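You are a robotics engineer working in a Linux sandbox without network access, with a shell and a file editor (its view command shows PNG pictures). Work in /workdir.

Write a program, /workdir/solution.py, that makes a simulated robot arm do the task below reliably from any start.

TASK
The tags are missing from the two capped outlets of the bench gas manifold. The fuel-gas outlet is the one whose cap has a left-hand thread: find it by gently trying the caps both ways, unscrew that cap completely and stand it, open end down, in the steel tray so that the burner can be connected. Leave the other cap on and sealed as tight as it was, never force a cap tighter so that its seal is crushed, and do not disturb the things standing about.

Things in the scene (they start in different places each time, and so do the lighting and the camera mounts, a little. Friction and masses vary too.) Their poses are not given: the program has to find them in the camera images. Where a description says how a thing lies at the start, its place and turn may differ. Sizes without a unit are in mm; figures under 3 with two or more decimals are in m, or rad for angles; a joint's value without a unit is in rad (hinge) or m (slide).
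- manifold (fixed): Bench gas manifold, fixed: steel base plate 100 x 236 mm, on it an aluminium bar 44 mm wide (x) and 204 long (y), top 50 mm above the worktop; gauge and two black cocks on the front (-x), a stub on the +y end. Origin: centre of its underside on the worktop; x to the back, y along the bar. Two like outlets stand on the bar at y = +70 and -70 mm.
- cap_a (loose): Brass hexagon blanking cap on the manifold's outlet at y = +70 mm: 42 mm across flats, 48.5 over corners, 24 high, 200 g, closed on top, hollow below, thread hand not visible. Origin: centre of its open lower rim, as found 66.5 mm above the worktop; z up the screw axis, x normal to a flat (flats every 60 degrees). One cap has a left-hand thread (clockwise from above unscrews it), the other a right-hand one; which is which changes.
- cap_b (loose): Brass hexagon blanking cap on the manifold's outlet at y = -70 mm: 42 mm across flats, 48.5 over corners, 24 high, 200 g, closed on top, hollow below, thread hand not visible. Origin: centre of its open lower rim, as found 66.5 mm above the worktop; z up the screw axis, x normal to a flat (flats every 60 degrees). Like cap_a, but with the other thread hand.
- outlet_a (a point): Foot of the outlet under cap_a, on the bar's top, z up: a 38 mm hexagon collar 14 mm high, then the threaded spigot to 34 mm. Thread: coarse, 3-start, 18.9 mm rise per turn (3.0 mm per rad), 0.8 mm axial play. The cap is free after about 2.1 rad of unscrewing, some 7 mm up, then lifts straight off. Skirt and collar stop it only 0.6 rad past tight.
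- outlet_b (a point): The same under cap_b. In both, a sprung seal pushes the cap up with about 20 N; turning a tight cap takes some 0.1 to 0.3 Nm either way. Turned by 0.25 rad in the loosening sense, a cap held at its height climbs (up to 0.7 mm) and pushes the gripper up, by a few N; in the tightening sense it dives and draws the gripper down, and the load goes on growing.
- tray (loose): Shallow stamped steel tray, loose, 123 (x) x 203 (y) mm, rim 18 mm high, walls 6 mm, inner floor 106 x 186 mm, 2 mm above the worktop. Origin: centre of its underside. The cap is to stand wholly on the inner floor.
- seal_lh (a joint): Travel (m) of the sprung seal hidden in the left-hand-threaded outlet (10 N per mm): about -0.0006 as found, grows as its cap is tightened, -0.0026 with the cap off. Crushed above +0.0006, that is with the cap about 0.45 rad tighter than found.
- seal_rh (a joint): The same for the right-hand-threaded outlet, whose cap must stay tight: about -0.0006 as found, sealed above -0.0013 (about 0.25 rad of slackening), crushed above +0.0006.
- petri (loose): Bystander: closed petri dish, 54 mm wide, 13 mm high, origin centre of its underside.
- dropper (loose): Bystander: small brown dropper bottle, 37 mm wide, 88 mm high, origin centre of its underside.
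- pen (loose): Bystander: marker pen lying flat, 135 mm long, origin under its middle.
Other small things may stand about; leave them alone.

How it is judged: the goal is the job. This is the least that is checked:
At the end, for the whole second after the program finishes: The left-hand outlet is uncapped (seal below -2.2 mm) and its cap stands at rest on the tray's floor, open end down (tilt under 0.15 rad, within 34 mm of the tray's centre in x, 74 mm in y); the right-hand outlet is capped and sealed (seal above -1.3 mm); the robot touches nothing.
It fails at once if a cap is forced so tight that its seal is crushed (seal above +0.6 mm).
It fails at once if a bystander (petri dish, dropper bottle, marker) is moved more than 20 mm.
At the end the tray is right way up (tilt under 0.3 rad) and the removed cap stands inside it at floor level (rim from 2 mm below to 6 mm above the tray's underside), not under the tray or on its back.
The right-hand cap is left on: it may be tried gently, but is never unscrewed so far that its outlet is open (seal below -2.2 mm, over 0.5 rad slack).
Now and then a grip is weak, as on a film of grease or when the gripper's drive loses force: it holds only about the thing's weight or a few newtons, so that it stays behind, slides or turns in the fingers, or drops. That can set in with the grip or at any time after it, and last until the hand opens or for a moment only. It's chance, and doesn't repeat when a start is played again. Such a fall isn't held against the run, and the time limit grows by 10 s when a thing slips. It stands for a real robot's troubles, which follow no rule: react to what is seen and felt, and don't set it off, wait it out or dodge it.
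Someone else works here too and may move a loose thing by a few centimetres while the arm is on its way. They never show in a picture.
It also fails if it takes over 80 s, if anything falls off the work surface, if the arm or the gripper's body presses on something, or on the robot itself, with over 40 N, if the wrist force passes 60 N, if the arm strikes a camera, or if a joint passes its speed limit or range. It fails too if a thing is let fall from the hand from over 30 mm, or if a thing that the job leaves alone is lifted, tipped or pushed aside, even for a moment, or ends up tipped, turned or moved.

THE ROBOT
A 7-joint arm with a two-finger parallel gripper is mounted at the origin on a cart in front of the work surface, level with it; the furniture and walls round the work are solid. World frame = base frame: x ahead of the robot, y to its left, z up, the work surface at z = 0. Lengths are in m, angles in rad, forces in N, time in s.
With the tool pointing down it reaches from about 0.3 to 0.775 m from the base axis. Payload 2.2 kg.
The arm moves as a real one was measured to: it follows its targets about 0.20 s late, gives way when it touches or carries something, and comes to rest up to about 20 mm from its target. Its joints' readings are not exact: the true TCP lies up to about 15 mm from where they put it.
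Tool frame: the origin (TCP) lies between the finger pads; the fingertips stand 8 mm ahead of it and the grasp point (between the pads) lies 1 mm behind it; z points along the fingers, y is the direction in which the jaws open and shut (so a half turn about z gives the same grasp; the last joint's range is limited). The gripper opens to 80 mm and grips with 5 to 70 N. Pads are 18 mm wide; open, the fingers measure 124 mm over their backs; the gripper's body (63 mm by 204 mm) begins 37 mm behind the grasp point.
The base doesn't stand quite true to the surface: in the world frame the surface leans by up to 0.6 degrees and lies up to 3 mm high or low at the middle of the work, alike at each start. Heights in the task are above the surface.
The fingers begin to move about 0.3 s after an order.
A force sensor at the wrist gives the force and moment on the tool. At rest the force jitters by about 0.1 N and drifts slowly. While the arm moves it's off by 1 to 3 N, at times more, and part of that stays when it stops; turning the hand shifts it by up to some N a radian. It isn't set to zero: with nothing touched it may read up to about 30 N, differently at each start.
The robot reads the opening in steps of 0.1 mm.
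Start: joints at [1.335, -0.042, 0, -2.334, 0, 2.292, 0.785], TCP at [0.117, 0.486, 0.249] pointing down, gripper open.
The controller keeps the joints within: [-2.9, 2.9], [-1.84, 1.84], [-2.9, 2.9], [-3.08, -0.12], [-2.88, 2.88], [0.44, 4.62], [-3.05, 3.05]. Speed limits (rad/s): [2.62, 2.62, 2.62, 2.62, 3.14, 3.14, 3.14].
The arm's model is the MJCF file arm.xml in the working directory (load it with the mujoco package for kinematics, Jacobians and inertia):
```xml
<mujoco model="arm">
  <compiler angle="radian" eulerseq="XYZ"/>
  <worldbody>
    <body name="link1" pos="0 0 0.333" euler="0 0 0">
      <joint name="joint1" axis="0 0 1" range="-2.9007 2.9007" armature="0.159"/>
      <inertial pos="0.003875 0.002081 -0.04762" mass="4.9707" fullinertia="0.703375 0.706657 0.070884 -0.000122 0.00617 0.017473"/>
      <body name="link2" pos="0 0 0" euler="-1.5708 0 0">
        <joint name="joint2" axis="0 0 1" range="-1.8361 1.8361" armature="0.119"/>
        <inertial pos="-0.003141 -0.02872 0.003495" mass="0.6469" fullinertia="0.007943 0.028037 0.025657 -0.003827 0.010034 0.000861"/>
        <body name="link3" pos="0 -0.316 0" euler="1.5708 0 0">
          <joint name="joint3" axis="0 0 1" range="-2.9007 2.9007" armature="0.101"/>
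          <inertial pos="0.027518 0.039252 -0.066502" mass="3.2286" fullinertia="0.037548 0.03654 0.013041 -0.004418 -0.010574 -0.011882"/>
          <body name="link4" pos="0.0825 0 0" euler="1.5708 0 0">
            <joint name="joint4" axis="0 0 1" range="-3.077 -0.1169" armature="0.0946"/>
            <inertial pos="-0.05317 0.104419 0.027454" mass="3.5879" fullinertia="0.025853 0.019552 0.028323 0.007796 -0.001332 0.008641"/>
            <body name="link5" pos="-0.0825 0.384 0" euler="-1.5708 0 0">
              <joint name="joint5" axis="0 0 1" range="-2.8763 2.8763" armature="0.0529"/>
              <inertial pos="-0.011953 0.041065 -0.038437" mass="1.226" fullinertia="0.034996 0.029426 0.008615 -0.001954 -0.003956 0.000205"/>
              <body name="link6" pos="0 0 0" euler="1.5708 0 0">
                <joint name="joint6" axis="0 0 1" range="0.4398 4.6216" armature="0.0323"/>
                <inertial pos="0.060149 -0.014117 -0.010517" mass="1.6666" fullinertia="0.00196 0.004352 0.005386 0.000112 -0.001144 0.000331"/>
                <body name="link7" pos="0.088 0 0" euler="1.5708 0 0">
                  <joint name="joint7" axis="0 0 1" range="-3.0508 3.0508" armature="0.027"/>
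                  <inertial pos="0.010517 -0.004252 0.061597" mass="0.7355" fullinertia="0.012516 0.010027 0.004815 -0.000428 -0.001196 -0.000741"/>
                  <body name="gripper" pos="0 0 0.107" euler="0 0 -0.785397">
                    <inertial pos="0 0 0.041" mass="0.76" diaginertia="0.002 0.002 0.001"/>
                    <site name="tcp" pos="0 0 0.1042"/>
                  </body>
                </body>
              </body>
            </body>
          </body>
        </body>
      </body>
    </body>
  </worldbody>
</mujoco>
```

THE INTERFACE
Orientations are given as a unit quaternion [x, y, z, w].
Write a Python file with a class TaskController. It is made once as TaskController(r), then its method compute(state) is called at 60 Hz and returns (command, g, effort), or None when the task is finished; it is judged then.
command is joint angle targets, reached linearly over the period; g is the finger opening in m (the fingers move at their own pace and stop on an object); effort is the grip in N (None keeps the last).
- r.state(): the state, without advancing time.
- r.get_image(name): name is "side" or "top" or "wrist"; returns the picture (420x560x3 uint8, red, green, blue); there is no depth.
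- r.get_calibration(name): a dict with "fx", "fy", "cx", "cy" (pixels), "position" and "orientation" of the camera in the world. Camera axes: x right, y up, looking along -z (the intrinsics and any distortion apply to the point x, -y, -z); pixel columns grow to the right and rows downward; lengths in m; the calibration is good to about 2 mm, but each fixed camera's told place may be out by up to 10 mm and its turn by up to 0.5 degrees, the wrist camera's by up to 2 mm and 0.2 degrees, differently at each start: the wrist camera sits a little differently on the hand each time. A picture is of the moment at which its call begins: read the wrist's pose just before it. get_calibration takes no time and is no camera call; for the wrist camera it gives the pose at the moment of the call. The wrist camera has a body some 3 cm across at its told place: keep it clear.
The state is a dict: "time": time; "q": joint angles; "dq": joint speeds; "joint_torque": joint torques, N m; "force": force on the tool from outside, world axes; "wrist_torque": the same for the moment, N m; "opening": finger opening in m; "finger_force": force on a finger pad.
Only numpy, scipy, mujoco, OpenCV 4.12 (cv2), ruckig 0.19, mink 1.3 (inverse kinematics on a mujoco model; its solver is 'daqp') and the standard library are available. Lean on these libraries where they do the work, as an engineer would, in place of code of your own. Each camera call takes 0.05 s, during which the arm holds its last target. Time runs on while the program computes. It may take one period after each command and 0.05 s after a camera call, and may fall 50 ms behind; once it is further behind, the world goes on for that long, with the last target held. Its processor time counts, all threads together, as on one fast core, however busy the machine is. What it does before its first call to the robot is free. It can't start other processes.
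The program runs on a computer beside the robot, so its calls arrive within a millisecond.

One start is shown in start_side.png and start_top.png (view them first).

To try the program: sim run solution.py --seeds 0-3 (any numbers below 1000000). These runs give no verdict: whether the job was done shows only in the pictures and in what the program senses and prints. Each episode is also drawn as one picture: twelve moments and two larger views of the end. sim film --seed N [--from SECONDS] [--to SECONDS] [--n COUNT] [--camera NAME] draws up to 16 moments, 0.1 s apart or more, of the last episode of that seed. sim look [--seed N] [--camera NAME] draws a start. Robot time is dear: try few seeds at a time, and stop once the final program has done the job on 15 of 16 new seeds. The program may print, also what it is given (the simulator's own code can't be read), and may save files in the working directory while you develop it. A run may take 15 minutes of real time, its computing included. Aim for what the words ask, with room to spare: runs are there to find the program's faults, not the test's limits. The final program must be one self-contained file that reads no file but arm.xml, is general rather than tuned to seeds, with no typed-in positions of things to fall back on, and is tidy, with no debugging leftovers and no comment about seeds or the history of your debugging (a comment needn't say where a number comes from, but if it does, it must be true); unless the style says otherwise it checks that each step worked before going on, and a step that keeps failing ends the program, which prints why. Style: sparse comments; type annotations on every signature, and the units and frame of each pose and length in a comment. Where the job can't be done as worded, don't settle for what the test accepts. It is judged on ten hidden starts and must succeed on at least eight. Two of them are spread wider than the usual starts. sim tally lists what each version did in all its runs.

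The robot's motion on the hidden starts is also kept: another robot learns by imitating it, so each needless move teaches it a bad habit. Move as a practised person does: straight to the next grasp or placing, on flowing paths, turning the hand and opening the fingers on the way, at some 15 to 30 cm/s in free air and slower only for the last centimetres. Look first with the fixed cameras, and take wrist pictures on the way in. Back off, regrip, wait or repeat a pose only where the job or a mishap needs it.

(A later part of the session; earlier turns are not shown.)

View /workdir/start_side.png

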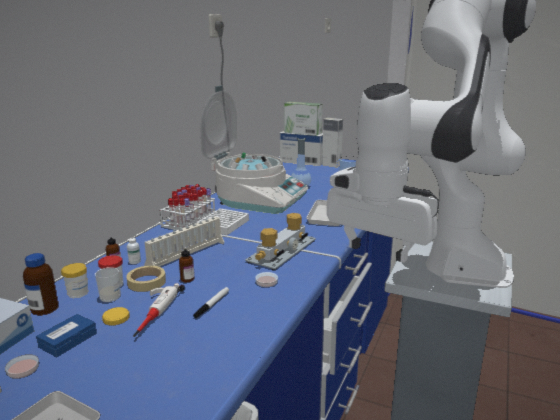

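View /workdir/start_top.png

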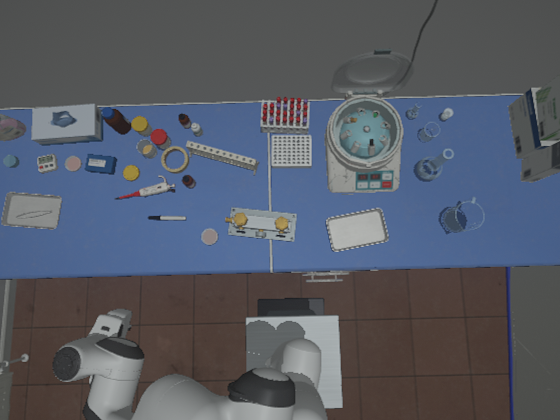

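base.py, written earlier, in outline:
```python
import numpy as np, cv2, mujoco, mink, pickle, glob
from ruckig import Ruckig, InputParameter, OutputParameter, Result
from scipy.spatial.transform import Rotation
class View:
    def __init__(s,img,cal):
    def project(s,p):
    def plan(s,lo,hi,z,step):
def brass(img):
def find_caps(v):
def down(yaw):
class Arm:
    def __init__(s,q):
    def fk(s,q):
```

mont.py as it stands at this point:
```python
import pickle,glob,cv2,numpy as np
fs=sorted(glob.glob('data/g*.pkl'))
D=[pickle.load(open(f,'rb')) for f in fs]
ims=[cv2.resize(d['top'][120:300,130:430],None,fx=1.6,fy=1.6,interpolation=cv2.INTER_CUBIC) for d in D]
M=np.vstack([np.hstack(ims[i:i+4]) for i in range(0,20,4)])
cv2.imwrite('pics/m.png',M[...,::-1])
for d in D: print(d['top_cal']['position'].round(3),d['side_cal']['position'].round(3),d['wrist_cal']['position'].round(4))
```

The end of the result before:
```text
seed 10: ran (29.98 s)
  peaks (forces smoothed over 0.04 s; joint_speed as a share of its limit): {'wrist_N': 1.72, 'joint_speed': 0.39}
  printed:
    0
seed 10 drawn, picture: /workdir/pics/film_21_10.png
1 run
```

```bash
cd /workdir; cat > plot.py <<'E'
import numpy as np,cv2
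COL=[(200,0,0),(0,140,0),(0,0,220),(0,140,200),(160,0,160),(130,130,0),(0,0,0)]
def plot(t,panels,fn,W=1700,H=190,marks=()):
    out=[]
    for name,Y in panels:
        Y=np.array(Y,float).reshape(len(t),-1); im=np.full((H,W,3),255,'u1')
        lo,hi=np.nanmin(Y),np.nanmax(Y); hi+=1e-9
        X=70+(t-t[0])/(t[-1]-t[0])*(W-80); fy=lambda y:H-15-(y-lo)/(hi-lo)*(H-30)
        for k in range(int(np.ceil(t[0])),int(t[-1])+1):
            x=int(np.interp(k,t,X)); cv2.line(im,(x,0),(x,H),(230,230,230)); cv2.putText(im,str(k),(x,H-2),0,.35,(0,0,0))
        for y in np.linspace(lo,hi,5):
            cv2.line(im,(70,int(fy(y))),(W,int(fy(y))),(230,230,230)); cv2.putText(im,f'{y:.3g}' if abs(y)<100 else f'{y:.1f}',(2,int(fy(y))+4),0,.4,(0,0,0))
        for j in range(Y.shape[1]): cv2.polylines(im,[np.stack([X,fy(Y[:,j])],1).astype('i4')],False,COL[j%7],1,cv2.LINE_AA)
        cv2.putText(im,name,(80,12),0,.45,(0,0,0)); out.append(im)
    cv2.imwrite(fn,np.vstack(out))
E
cat > an1.py <<'E'
from base import *; from plot import plot
L,P=pickle.load(open('data/e000.pkl','rb'))
A=Arm(L[0]['q']); g=lambda k:np.array([l[k] for l in L]); t=g('time')
def pose(q):
    p,R=A.fk(q); return [*p,np.arctan2(R[1,0],R[0,0]),R[0,2],R[1,2]]
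x=np.array([pose(q) for q in g('q')]); c=np.array([pose(q) for q in g('cmd')])
cd=np.stack([np.interp(t-.2,t,c[:,i]) for i in range(6)],1)
qd=np.stack([np.interp(t-.2,t,g('cmd')[:,i]) for i in range(7)],1)
plot(t,[('cmd',c[:,:3]),('err mm (b,g,r)',1e3*(x-cd)[:,:3]),('ang',(x-cd)[:,3:]),('qerr',g('q')-qd),('F',g('force')-g('force')[0]),('T',g('wrist_torque')-g('wrist_torque')[0])],'pics/p.png')
ims=[p[1] for p in P if p[0]=='wrist']; ims+=[p[1] for p in P[5:7]]
cv2.imwrite('pics/m.png',np.vstack([np.hstack(ims[i:i+3]) for i in (0,3,6)])[...,::-1])
E
python an1.py
```

View /workdir/pics/m.png

View /workdir/pics/p.png

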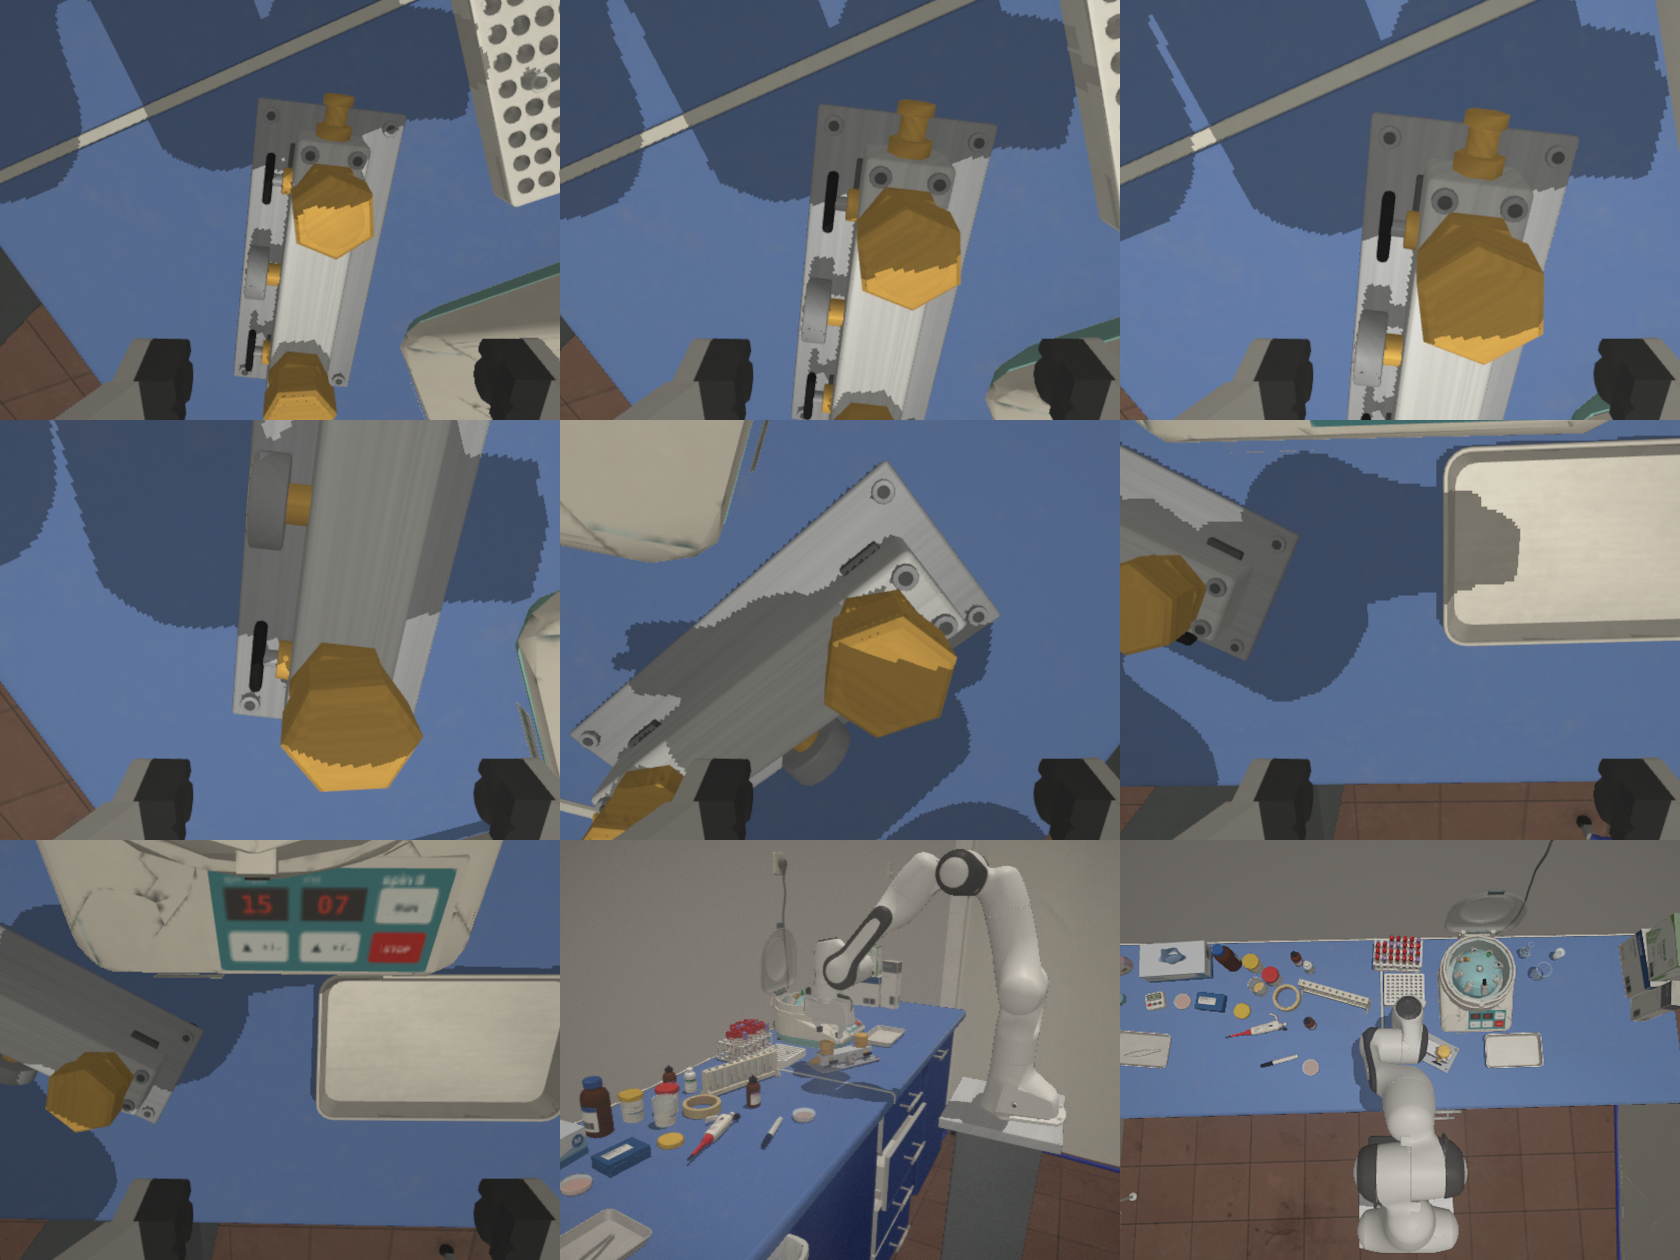

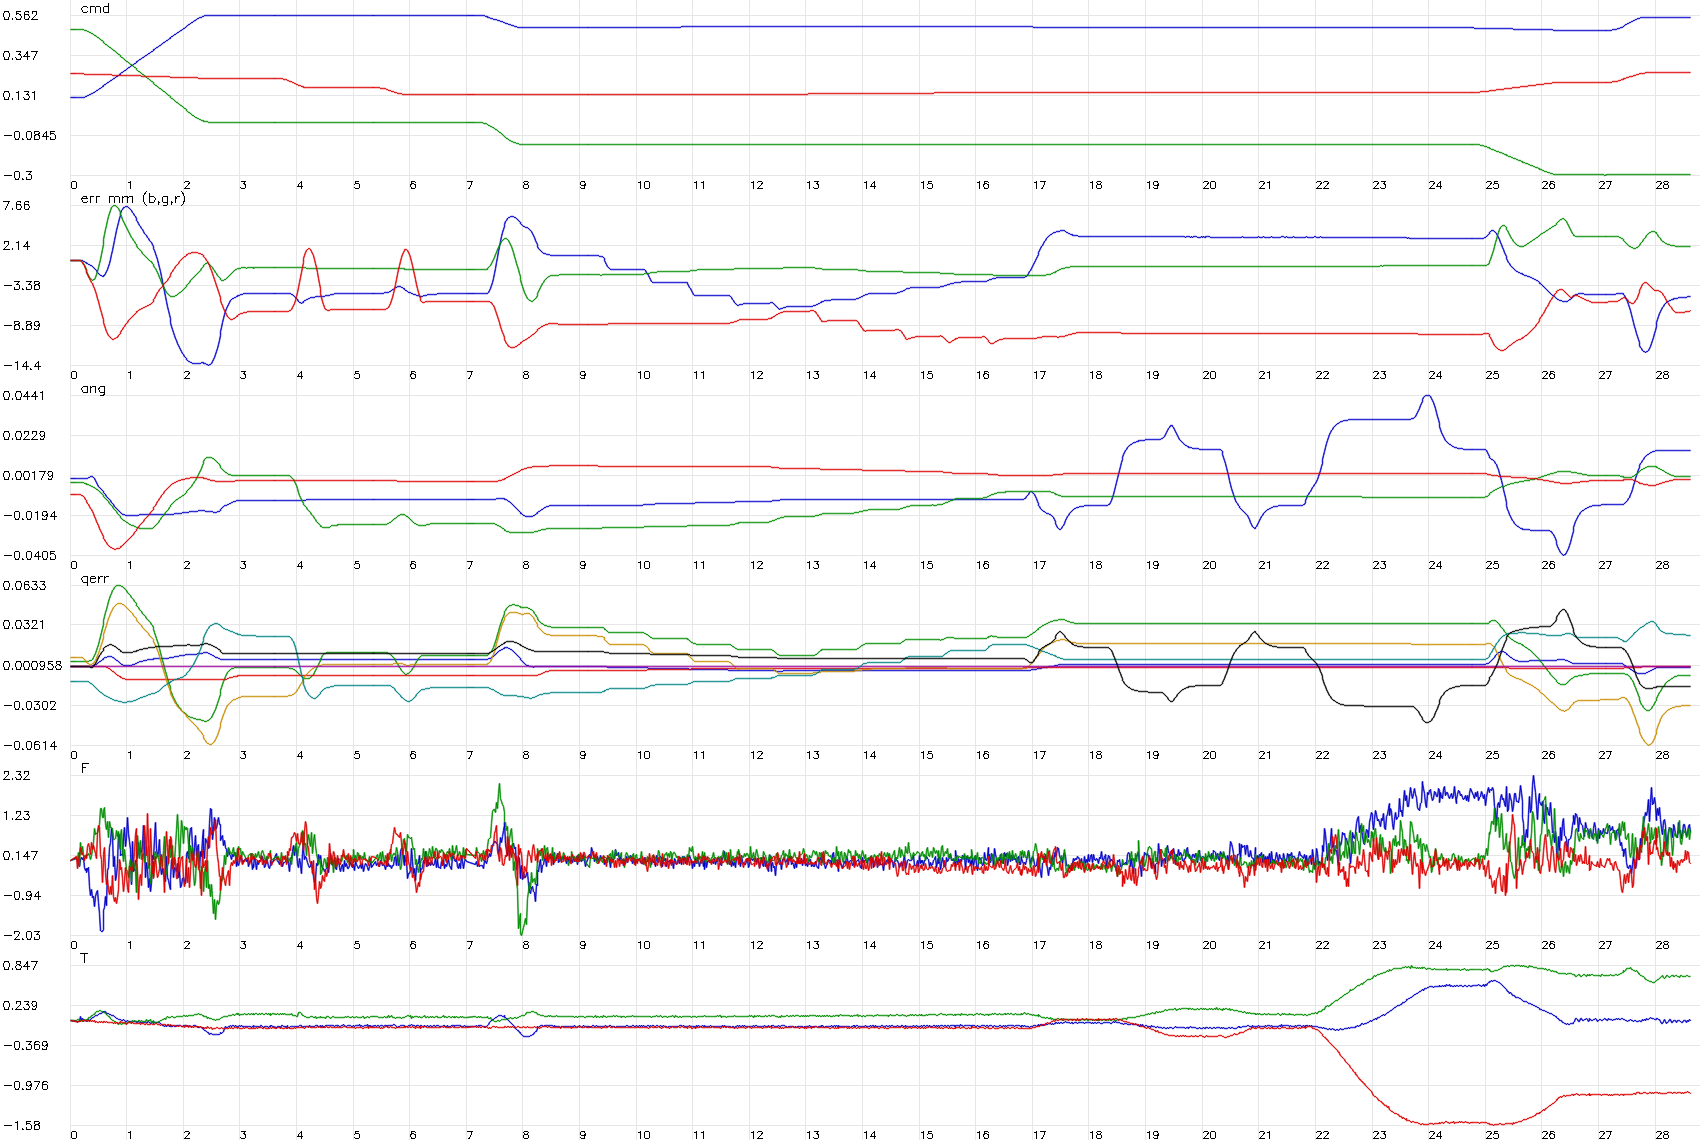

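```bash
cd /workdir; cat > an2.py <<'E'
from base import *; from plot import plot
np.set_printoptions(precision=3,suppress=True,linewidth=160)
L,P=pickle.load(open('data/e000.pkl','rb'))
A=Arm(L[0]['q']); g=lambda k:np.array([l[k] for l in L]); t=g('time');q=g('q');dq=g('dq');tau=g('joint_torque');cmd=g('cmd')
m,d=A.m,A.d;G=[];J=[];M=[]
for a,b in zip(q,dq):
    d.qpos[:]=a;d.qvel[:]=b;mujoco.mj_forward(m,d);G.append(d.qfrc_bias.copy());j=np.zeros((6,7));mujoco.mj_jacSite(m,d,j[:3],j[3:],0);J.append(j)
    mm=np.array([ (lambda o,e:(mujoco.mj_mulM(m,d,o,e),o)[1])(np.zeros(7),e) for e in np.eye(7)]);M.append(mm)
G=np.array(G);J=np.array(J);M=np.array(M)
from scipy.signal import savgol_filter
ddq=savgol_filter(dq,9,2,deriv=1,delta=DT,axis=0)
Ma=np.einsum('nij,nj->ni',M,ddq)
plot(t,[('tau-G',tau-G),('Ma',Ma),('cmd-q',cmd-q),('dq',dq)],'pics/p.png',H=280)
for dl in (1,2,3,4,5,6,8):
  e=np.stack([np.interp(t-dl*DT,t,cmd[:,i]) for i in range(7)],1)-q
  cols=[]
  I=np.eye(7)
  for v in (e,-dq):
    cols+=[v*I[i] for i in range(7)]
    for sl in (slice(0,3),slice(3,6)): cols.append(np.einsum('nki,nkj,nj->ni',J[:,sl],J[:,sl],v))
  cols+=[0*e+I[i] for i in range(7)]
  X=np.stack([c.ravel() for c in cols],1);y=(tau-G).ravel()
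  w=np.linalg.lstsq(X,y,rcond=None)[0];print(dl,np.std(X@w-y),w[:9],w[9:18],w[18:])
E
python an2.py
```

View /workdir/pics/p.png

```text
1 0.19972988162088312 [   30.443    35.568    79.39     21.904 10978.719    24.514     3.365   207.156     9.332] [ 6.546  7.711  2.148  6.253  1.958  3.098  0.523 23.724  1.691] [-0.052 -0.696 -0.062  0.345  0.07   0.11  -0.08 ]
2 0.1709289803967348 [   36.264    37.166    73.068    23.789 10221.665    24.721     5.309   234.536    10.448] [ 6.941  7.959 -0.618  6.541  1.747  2.845  0.845 25.63   1.765] [-0.074 -0.524 -0.077  0.239  0.065  0.066 -0.063]
3 0.14467869246882276 [  43.178   38.615   66.489   25.063 9410.954   24.889    7.83   265.378   11.305] [ 7.302  8.119 -3.666  6.617  1.59   2.525  1.205 27.286  1.756] [-0.096 -0.343 -0.092  0.122  0.056  0.022 -0.046]
4 0.1282959861635825 [  51.138   39.898   60.038   25.451 8555.778   25.131   10.534  298.668   11.753] [ 7.57   8.179 -6.921  6.438  1.459  2.161  1.508 28.38   1.651] [-0.116 -0.16  -0.108 -0.001  0.045 -0.018 -0.031]
5 0.13150648170857887 [  59.691   41.01    54.153   24.843 7685.263   25.485   12.59   331.997   11.79 ] [  7.644   8.132 -10.222   6.004   1.316   1.773   1.626  28.462   1.47 ] [-0.134  0.013 -0.124 -0.123  0.03  -0.052 -0.021]
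6 0.15675504778723381 [  67.644   41.949   49.307   23.418 6861.515   25.859   13.146  361.21    11.619] [  7.377   7.97  -13.267   5.377   1.094   1.365   1.483  27.007   1.257] [-0.149  0.16  -0.14  -0.23   0.015 -0.078 -0.02 ]
8 0.24002882486237007 [  74.334   43.163   44.545   20.012 5833.343   26.055    9.732  387.939   11.707] [  5.446   7.236 -16.956   3.952   0.346   0.515   0.717  18.428   0.88 ] [-0.17   0.304 -0.163 -0.337 -0.002 -0.105 -0.032]
```

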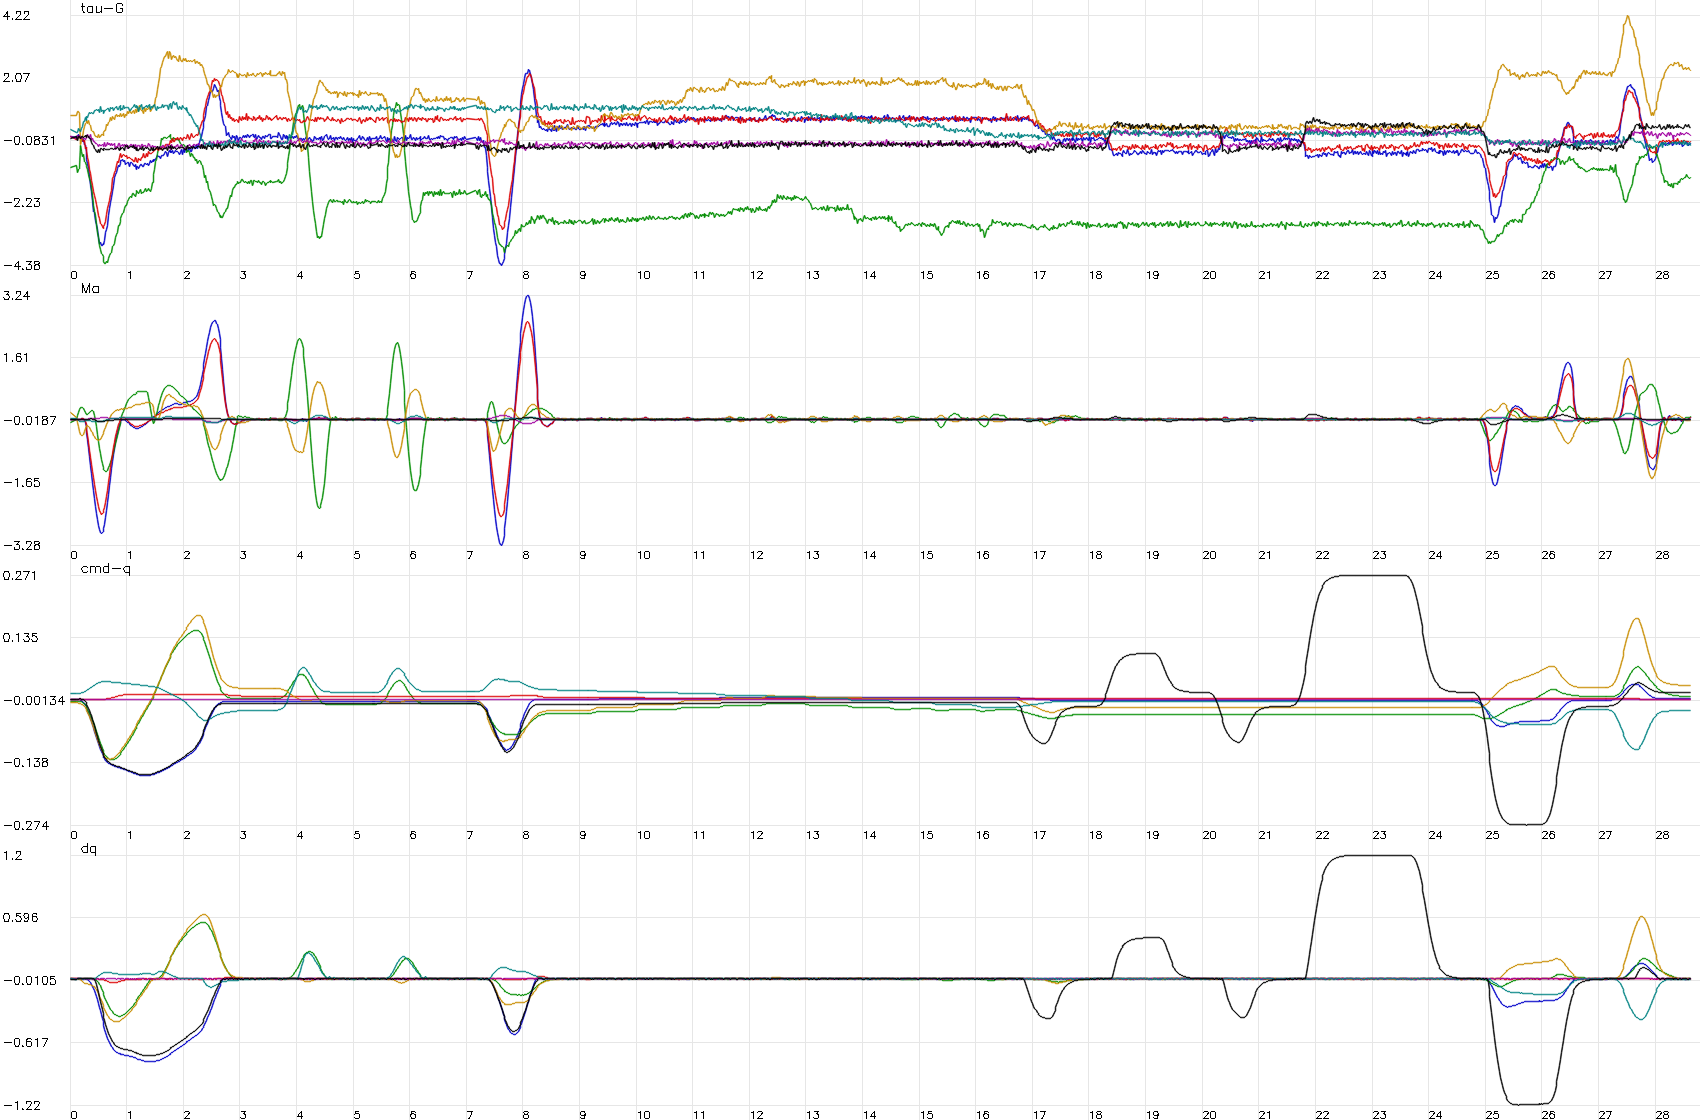

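```bash
cd /workdir; cat > an3.py <<'E'
from base import *
L,P=pickle.load(open('data/e000.pkl','rb'))
W=[p[1] for p in P if p[0]=='wrist']
z=lambda im:cv2.resize(im,None,fx=4,fy=4,interpolation=cv2.INTER_CUBIC)
a=np.hstack([z(W[2][180:380,260:460]),z(W[3][200:400,250:450])])
def sat(im):
    f=im.astype('f4'); return cv2.cvtColor(np.clip(128+200*(f[...,0]-f[...,2])/(f[...,0]+f[...,2]+10),0,255).astype('u1'),cv2.COLOR_GRAY2RGB)
b=np.hstack([z(W[4][140:340,230:430]),z(sat(W[2])[180:380,260:460])])
cv2.imwrite('pics/m.png',np.vstack([a,b])[...,::-1])
D=[pickle.load(open(f,'rb')) for f in sorted(glob.glob('data/g*.pkl'))]
cv2.imwrite('pics/p.png',np.vstack([cv2.resize(d['wrist'][320:],None,fx=2.5,fy=2.5) for d in D[:5]])[...,::-1])
print(W[2][300,360],W[2][345,360],W[3][300,350],W[3][360,350])
E
python an3.py
```

View /workdir/pics/m.png

View /workdir/pics/p.png

```text
[139 110  55] [216 170  81] [129 102  51] [205 159  76]
```

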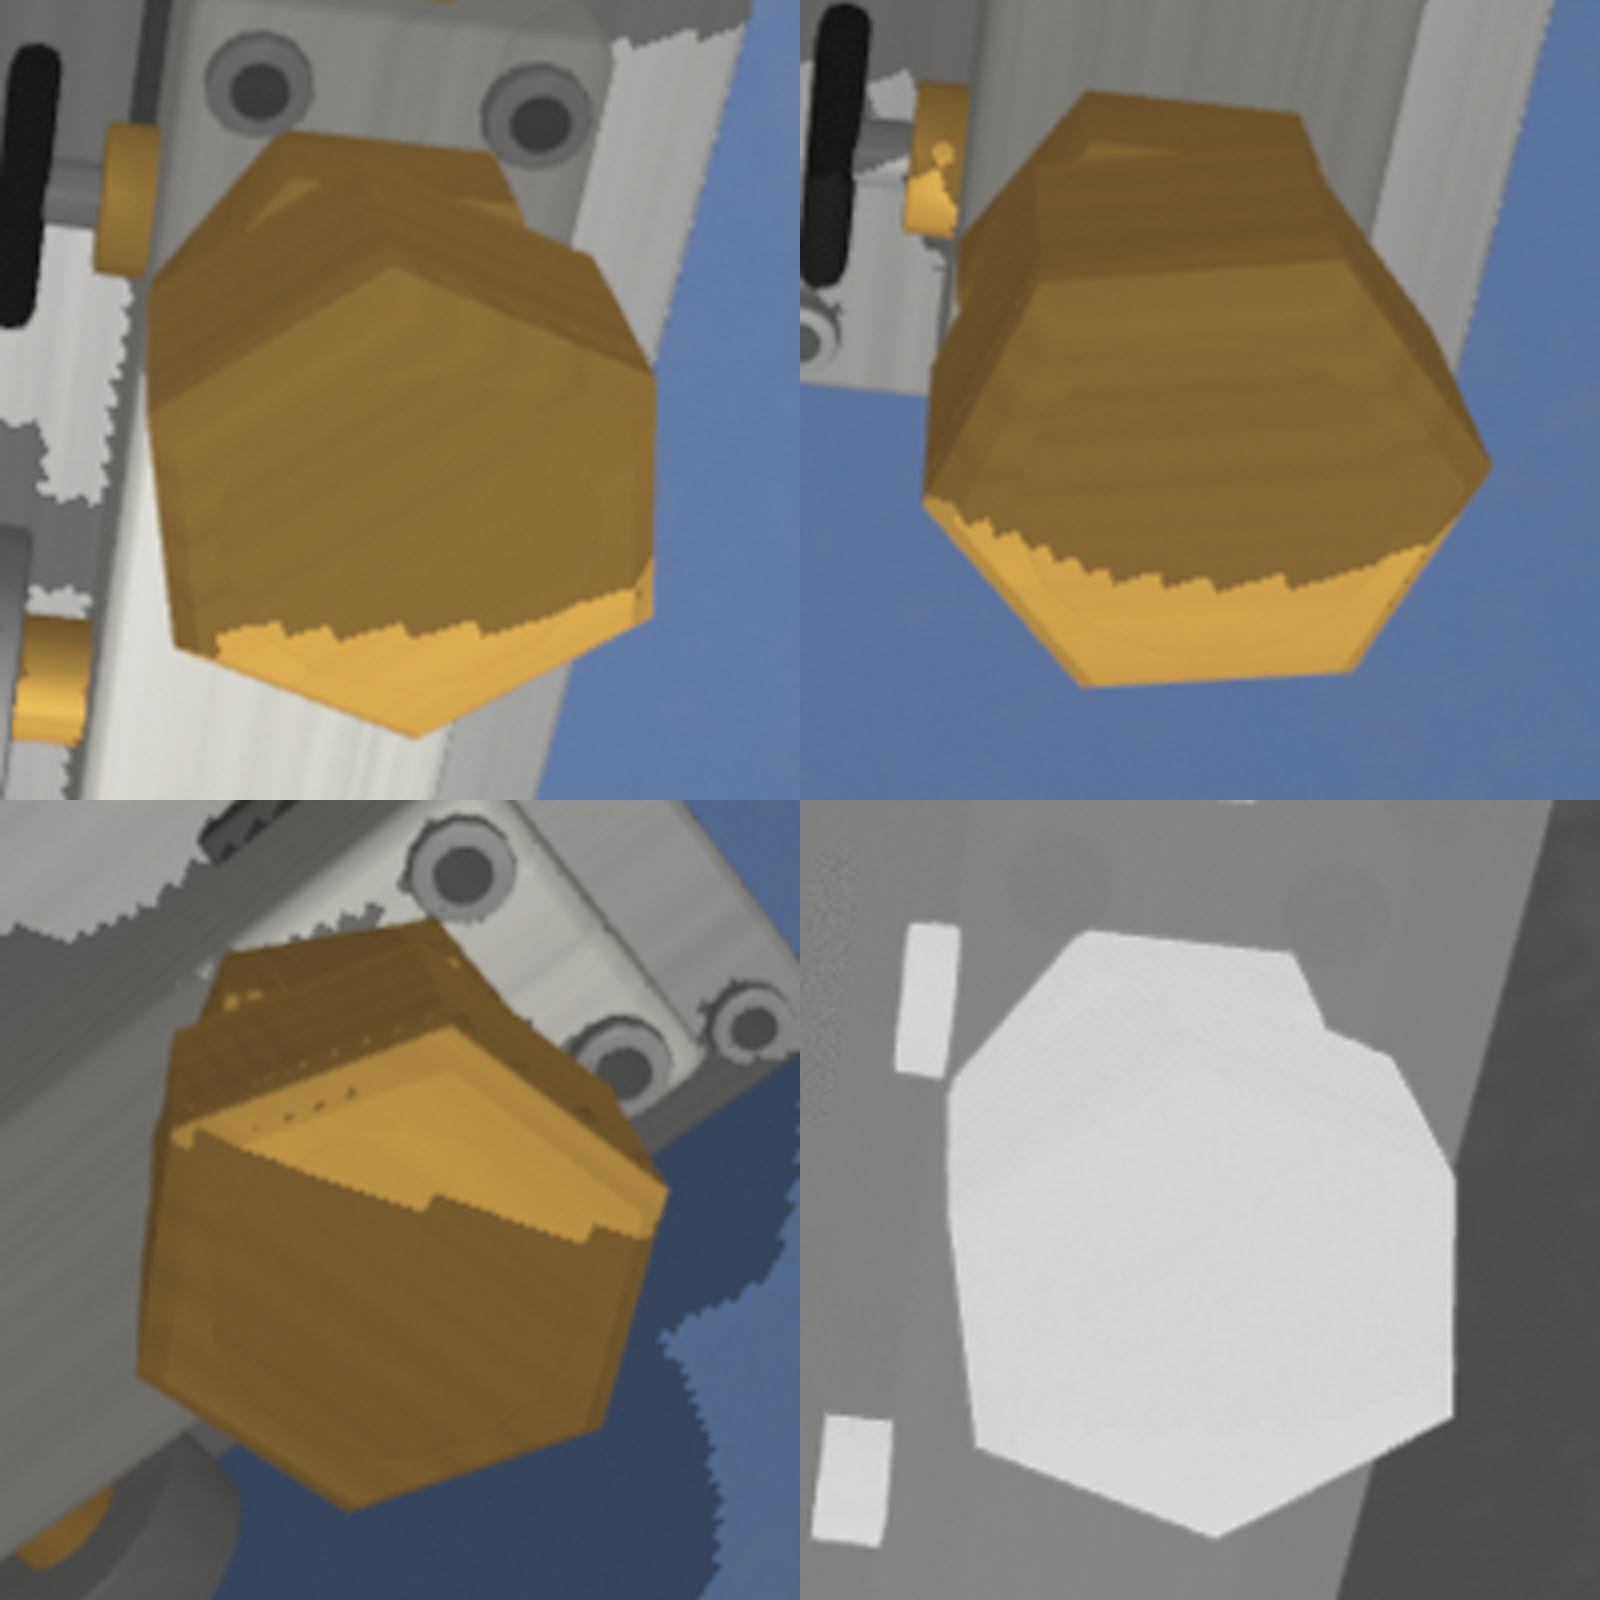

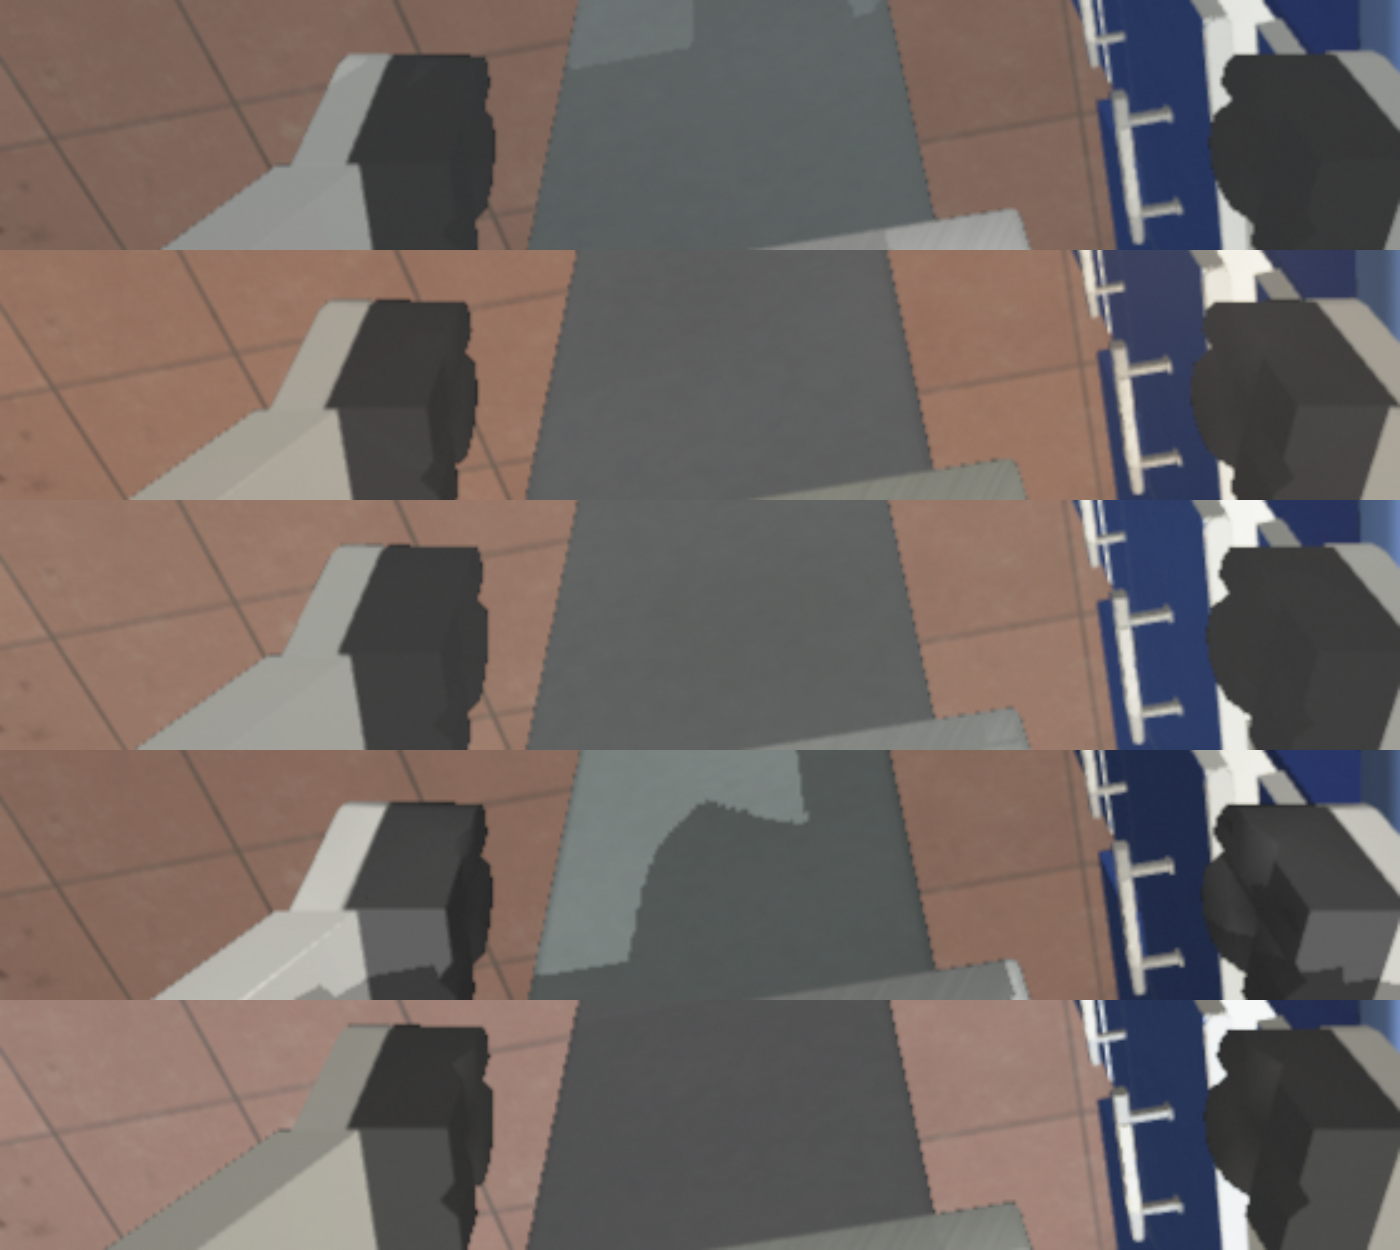

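```bash
cd /workdir; cat > vis.py <<'E'
from base import *
from scipy.optimize import least_squares
def warmth(img):
    f=img.astype('f4'); return (f[...,0]-f[...,2])/(f[...,0]+f[...,2]+10)
def brass_mask(img):
    f=img.astype('f4')
    return ((warmth(img)>.24)&(f[...,1]-f[...,2]>.45*(f[...,0]-f[...,2]))).astype('u1')
def prism(rings):
    a=np.pi/6+np.arange(6)*np.pi/3
    return np.array([[w/np.sqrt(3)*np.cos(b),w/np.sqrt(3)*np.sin(b),z] for w,z in rings for b in a])
CAP=prism([(.042,0),(.042,.0225),(.039,.024)]); COLLAR=prism([(.038,-.0165),(.038,-.0025)])
def rz(a):
    c,s=np.cos(a),np.sin(a); return np.array([[c,-s,0],[s,c,0],[0,0,1]])
def outside(pts,uv):
    h=uv[cv2.convexHull(uv.astype('f4'),returnPoints=False)[:,0]]
    e=np.roll(h,-1,0)-h; n=e[:,::-1]*[1,-1]/np.linalg.norm(e,axis=1)[:,None]
    return (pts@n.T-(h*n).sum(1)).max(1)
def fit(v,guess,bar,CAP=CAP):
    m=brass_mask(v.img); m=cv2.morphologyEx(m,cv2.MORPH_OPEN,np.ones((3,3)))
    cs=cv2.findContours(m,cv2.RETR_EXTERNAL,cv2.CHAIN_APPROX_NONE)[0]
    c0=v.project(guess+[0,0,.012])
    c=max([c for c in cs if cv2.contourArea(c)>1500],key=lambda c:cv2.pointPolygonTest(c,c0,True))
    pts=c[::3,0].astype(float); M=cv2.moments(c); cen=np.array([M['m10'],M['m01']])/M['m00']
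    ray=v.rot@np.r_[(cen-v.c)/v.f,1]; p0=v.pos+ray*(guess[2]+.008-v.pos[2])/ray[2]-[0,0,.008]
    col=COLLAR@rz(bar).T
    def res(x):
        return np.minimum(outside(pts,v.project(CAP@rz(x[3]).T+x[:3])),outside(pts,v.project(col+x[:3])))+.5
    best=min((least_squares(res,[*p0,a],loss='cauchy',f_scale=2.,x_scale=[.001,.001,.001,.05],max_nfev=12) for a in (0,.35,.7)),key=lambda r:r.cost)
    r=least_squares(res,best.x,loss='cauchy',f_scale=.7,x_scale=[.001,.001,.001,.05],max_nfev=10)
    return r.x,np.mean(abs(r.fun)<1),np.median(abs(r.fun))
if __name__=='__main__':
    import time
    np.set_printoptions(precision=4,suppress=True)
    L,P=pickle.load(open('data/e000.pkl','rb'))
    _,a,b=find_caps(View(*P[0][1:3])); bar=np.arctan2(*(a-b)[::-1]); print(a,b,bar)
    W=[View(*p[1:3]) for p in P if p[0]=='wrist']
    for ch in (0.0,.001,.0015,.002,.003):
      print(ch)
      for v,g in zip(W,(a,a,a,b,b)):
        t=time.time(); r=fit(v,np.r_[g,.0665],bar,prism([(.042,0),(.042,.024-ch),(.042-2*ch-1e-5,.024)])); print(r,round(time.time()-t,3))
    z=lambda im,x,y,w,h,k:cv2.resize(im[y:y+h,x:x+w],None,fx=k,fy=k,interpolation=cv2.INTER_CUBIC)
    cv2.imwrite('pics/m.png',np.hstack([z(P[0][1],310,90,100,120,8),z(P[1][1],205,130,120,120,8)])[...,::-1])
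E
python vis.py
```

View /workdir/pics/m.png

```text
[ 0.562 -0.016] [ 0.492 -0.136] 1.0427218783685364
0.0
(array([ 0.5669, -0.0319,  0.067 ,  0.7666]), np.float64(0.7339449541284404), np.float64(0.5637280544073064)) 0.049
(array([ 0.5668, -0.0299,  0.0681,  0.7769]), np.float64(0.7092198581560284), np.float64(0.5953517647266722)) 0.042
(array([ 0.5668, -0.0288,  0.0684,  0.7778]), np.float64(0.7801418439716312), np.float64(0.5809310470781952)) 0.059
(array([ 0.4972, -0.1517,  0.0668,  0.2513]), np.float64(0.8602941176470589), np.float64(0.420692832393172)) 0.056
(array([ 0.4959, -0.146 ,  0.0677,  0.2463]), np.float64(0.9485294117647058), np.float64(0.2555742796427225)) 0.057
0.001
(array([ 0.5669, -0.0315,  0.0686,  0.769 ]), np.float64(0.7706422018348624), np.float64(0.4387893393628701)) 0.049
(array([ 0.5668, -0.0296,  0.0695,  0.7779]), np.float64(0.7446808510638298), np.float64(0.4779725920773217)) 0.047
(array([ 0.5668, -0.0284,  0.0697, -0.2696]), np.float64(0.8865248226950354), np.float64(0.3720241181204642)) 0.05
(array([ 0.4973, -0.1511,  0.0683,  0.2497]), np.float64(0.9411764705882353), np.float64(0.34458424363381823)) 0.054
(array([ 0.4961, -0.1463,  0.0691,  0.248 ]), np.float64(0.9558823529411765), np.float64(0.2482809123396379)) 0.051
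0.0015
(array([ 0.5669, -0.0313,  0.0694,  0.7712]), np.float64(0.7798165137614679), np.float64(0.40636383460505954)) 0.039
(array([ 0.5668, -0.0294,  0.0702, -0.2689]), np.float64(0.7588652482269503), np.float64(0.4286513524855309)) 0.046
(array([ 0.5669, -0.0282,  0.0704,  0.7774]), np.float64(0.9432624113475178), np.float64(0.3194287206753188)) 0.05
(array([ 0.4973, -0.1509,  0.069 ,  0.2488]), np.float64(0.9558823529411765), np.float64(0.29850457387652796)) 0.055
(array([ 0.4962, -0.1464,  0.0698,  0.2486]), np.float64(0.9705882352941176), np.float64(0.23749824024642407)) 0.051
0.002
(array([ 0.5669, -0.0311,  0.0702,  0.7733]), np.float64(0.7981651376146789), np.float64(0.36247467250120735)) 0.039
(array([ 0.5669, -0.0292,  0.0709,  0.7788]), np.float64(0.7588652482269503), np.float64(0.36898047696428193)) 0.048
(array([ 0.5669, -0.028 ,  0.0711, -0.2699]), np.float64(0.9645390070921985), np.float64(0.31854528111554714)) 0.05
(array([ 0.4974, -0.1506,  0.0697,  0.2473]), np.float64(0.9779411764705882), np.float64(0.3027420932892255)) 0.047
(array([ 0.4962, -0.1465,  0.0704,  0.2492]), np.float64(0.9779411764705882), np.float64(0.24350014639475148)) 0.053
0.003
(array([ 0.567 , -0.0308,  0.0717, -0.2712]), np.float64(0.8073394495412844), np.float64(0.33593574235752044)) 0.045
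(array([ 0.5669, -0.0288,  0.0723, -0.2697]), np.float64(0.7801418439716312), np.float64(0.414707655470238)) 0.048
(array([ 0.567 , -0.0276,  0.0725,  0.777 ]), np.float64(0.9716312056737588), np.float64(0.30065496641572054)) 0.053
(array([ 0.4975, -0.1501,  0.0712,  0.2445]), np.float64(0.9779411764705882), np.float64(0.3126008393913082)) 0.052
(array([ 0.4964, -0.1468,  0.0718,  0.2507]), np.float64(0.9411764705882353), np.float64(0.26235798072559646)) 0.055
```

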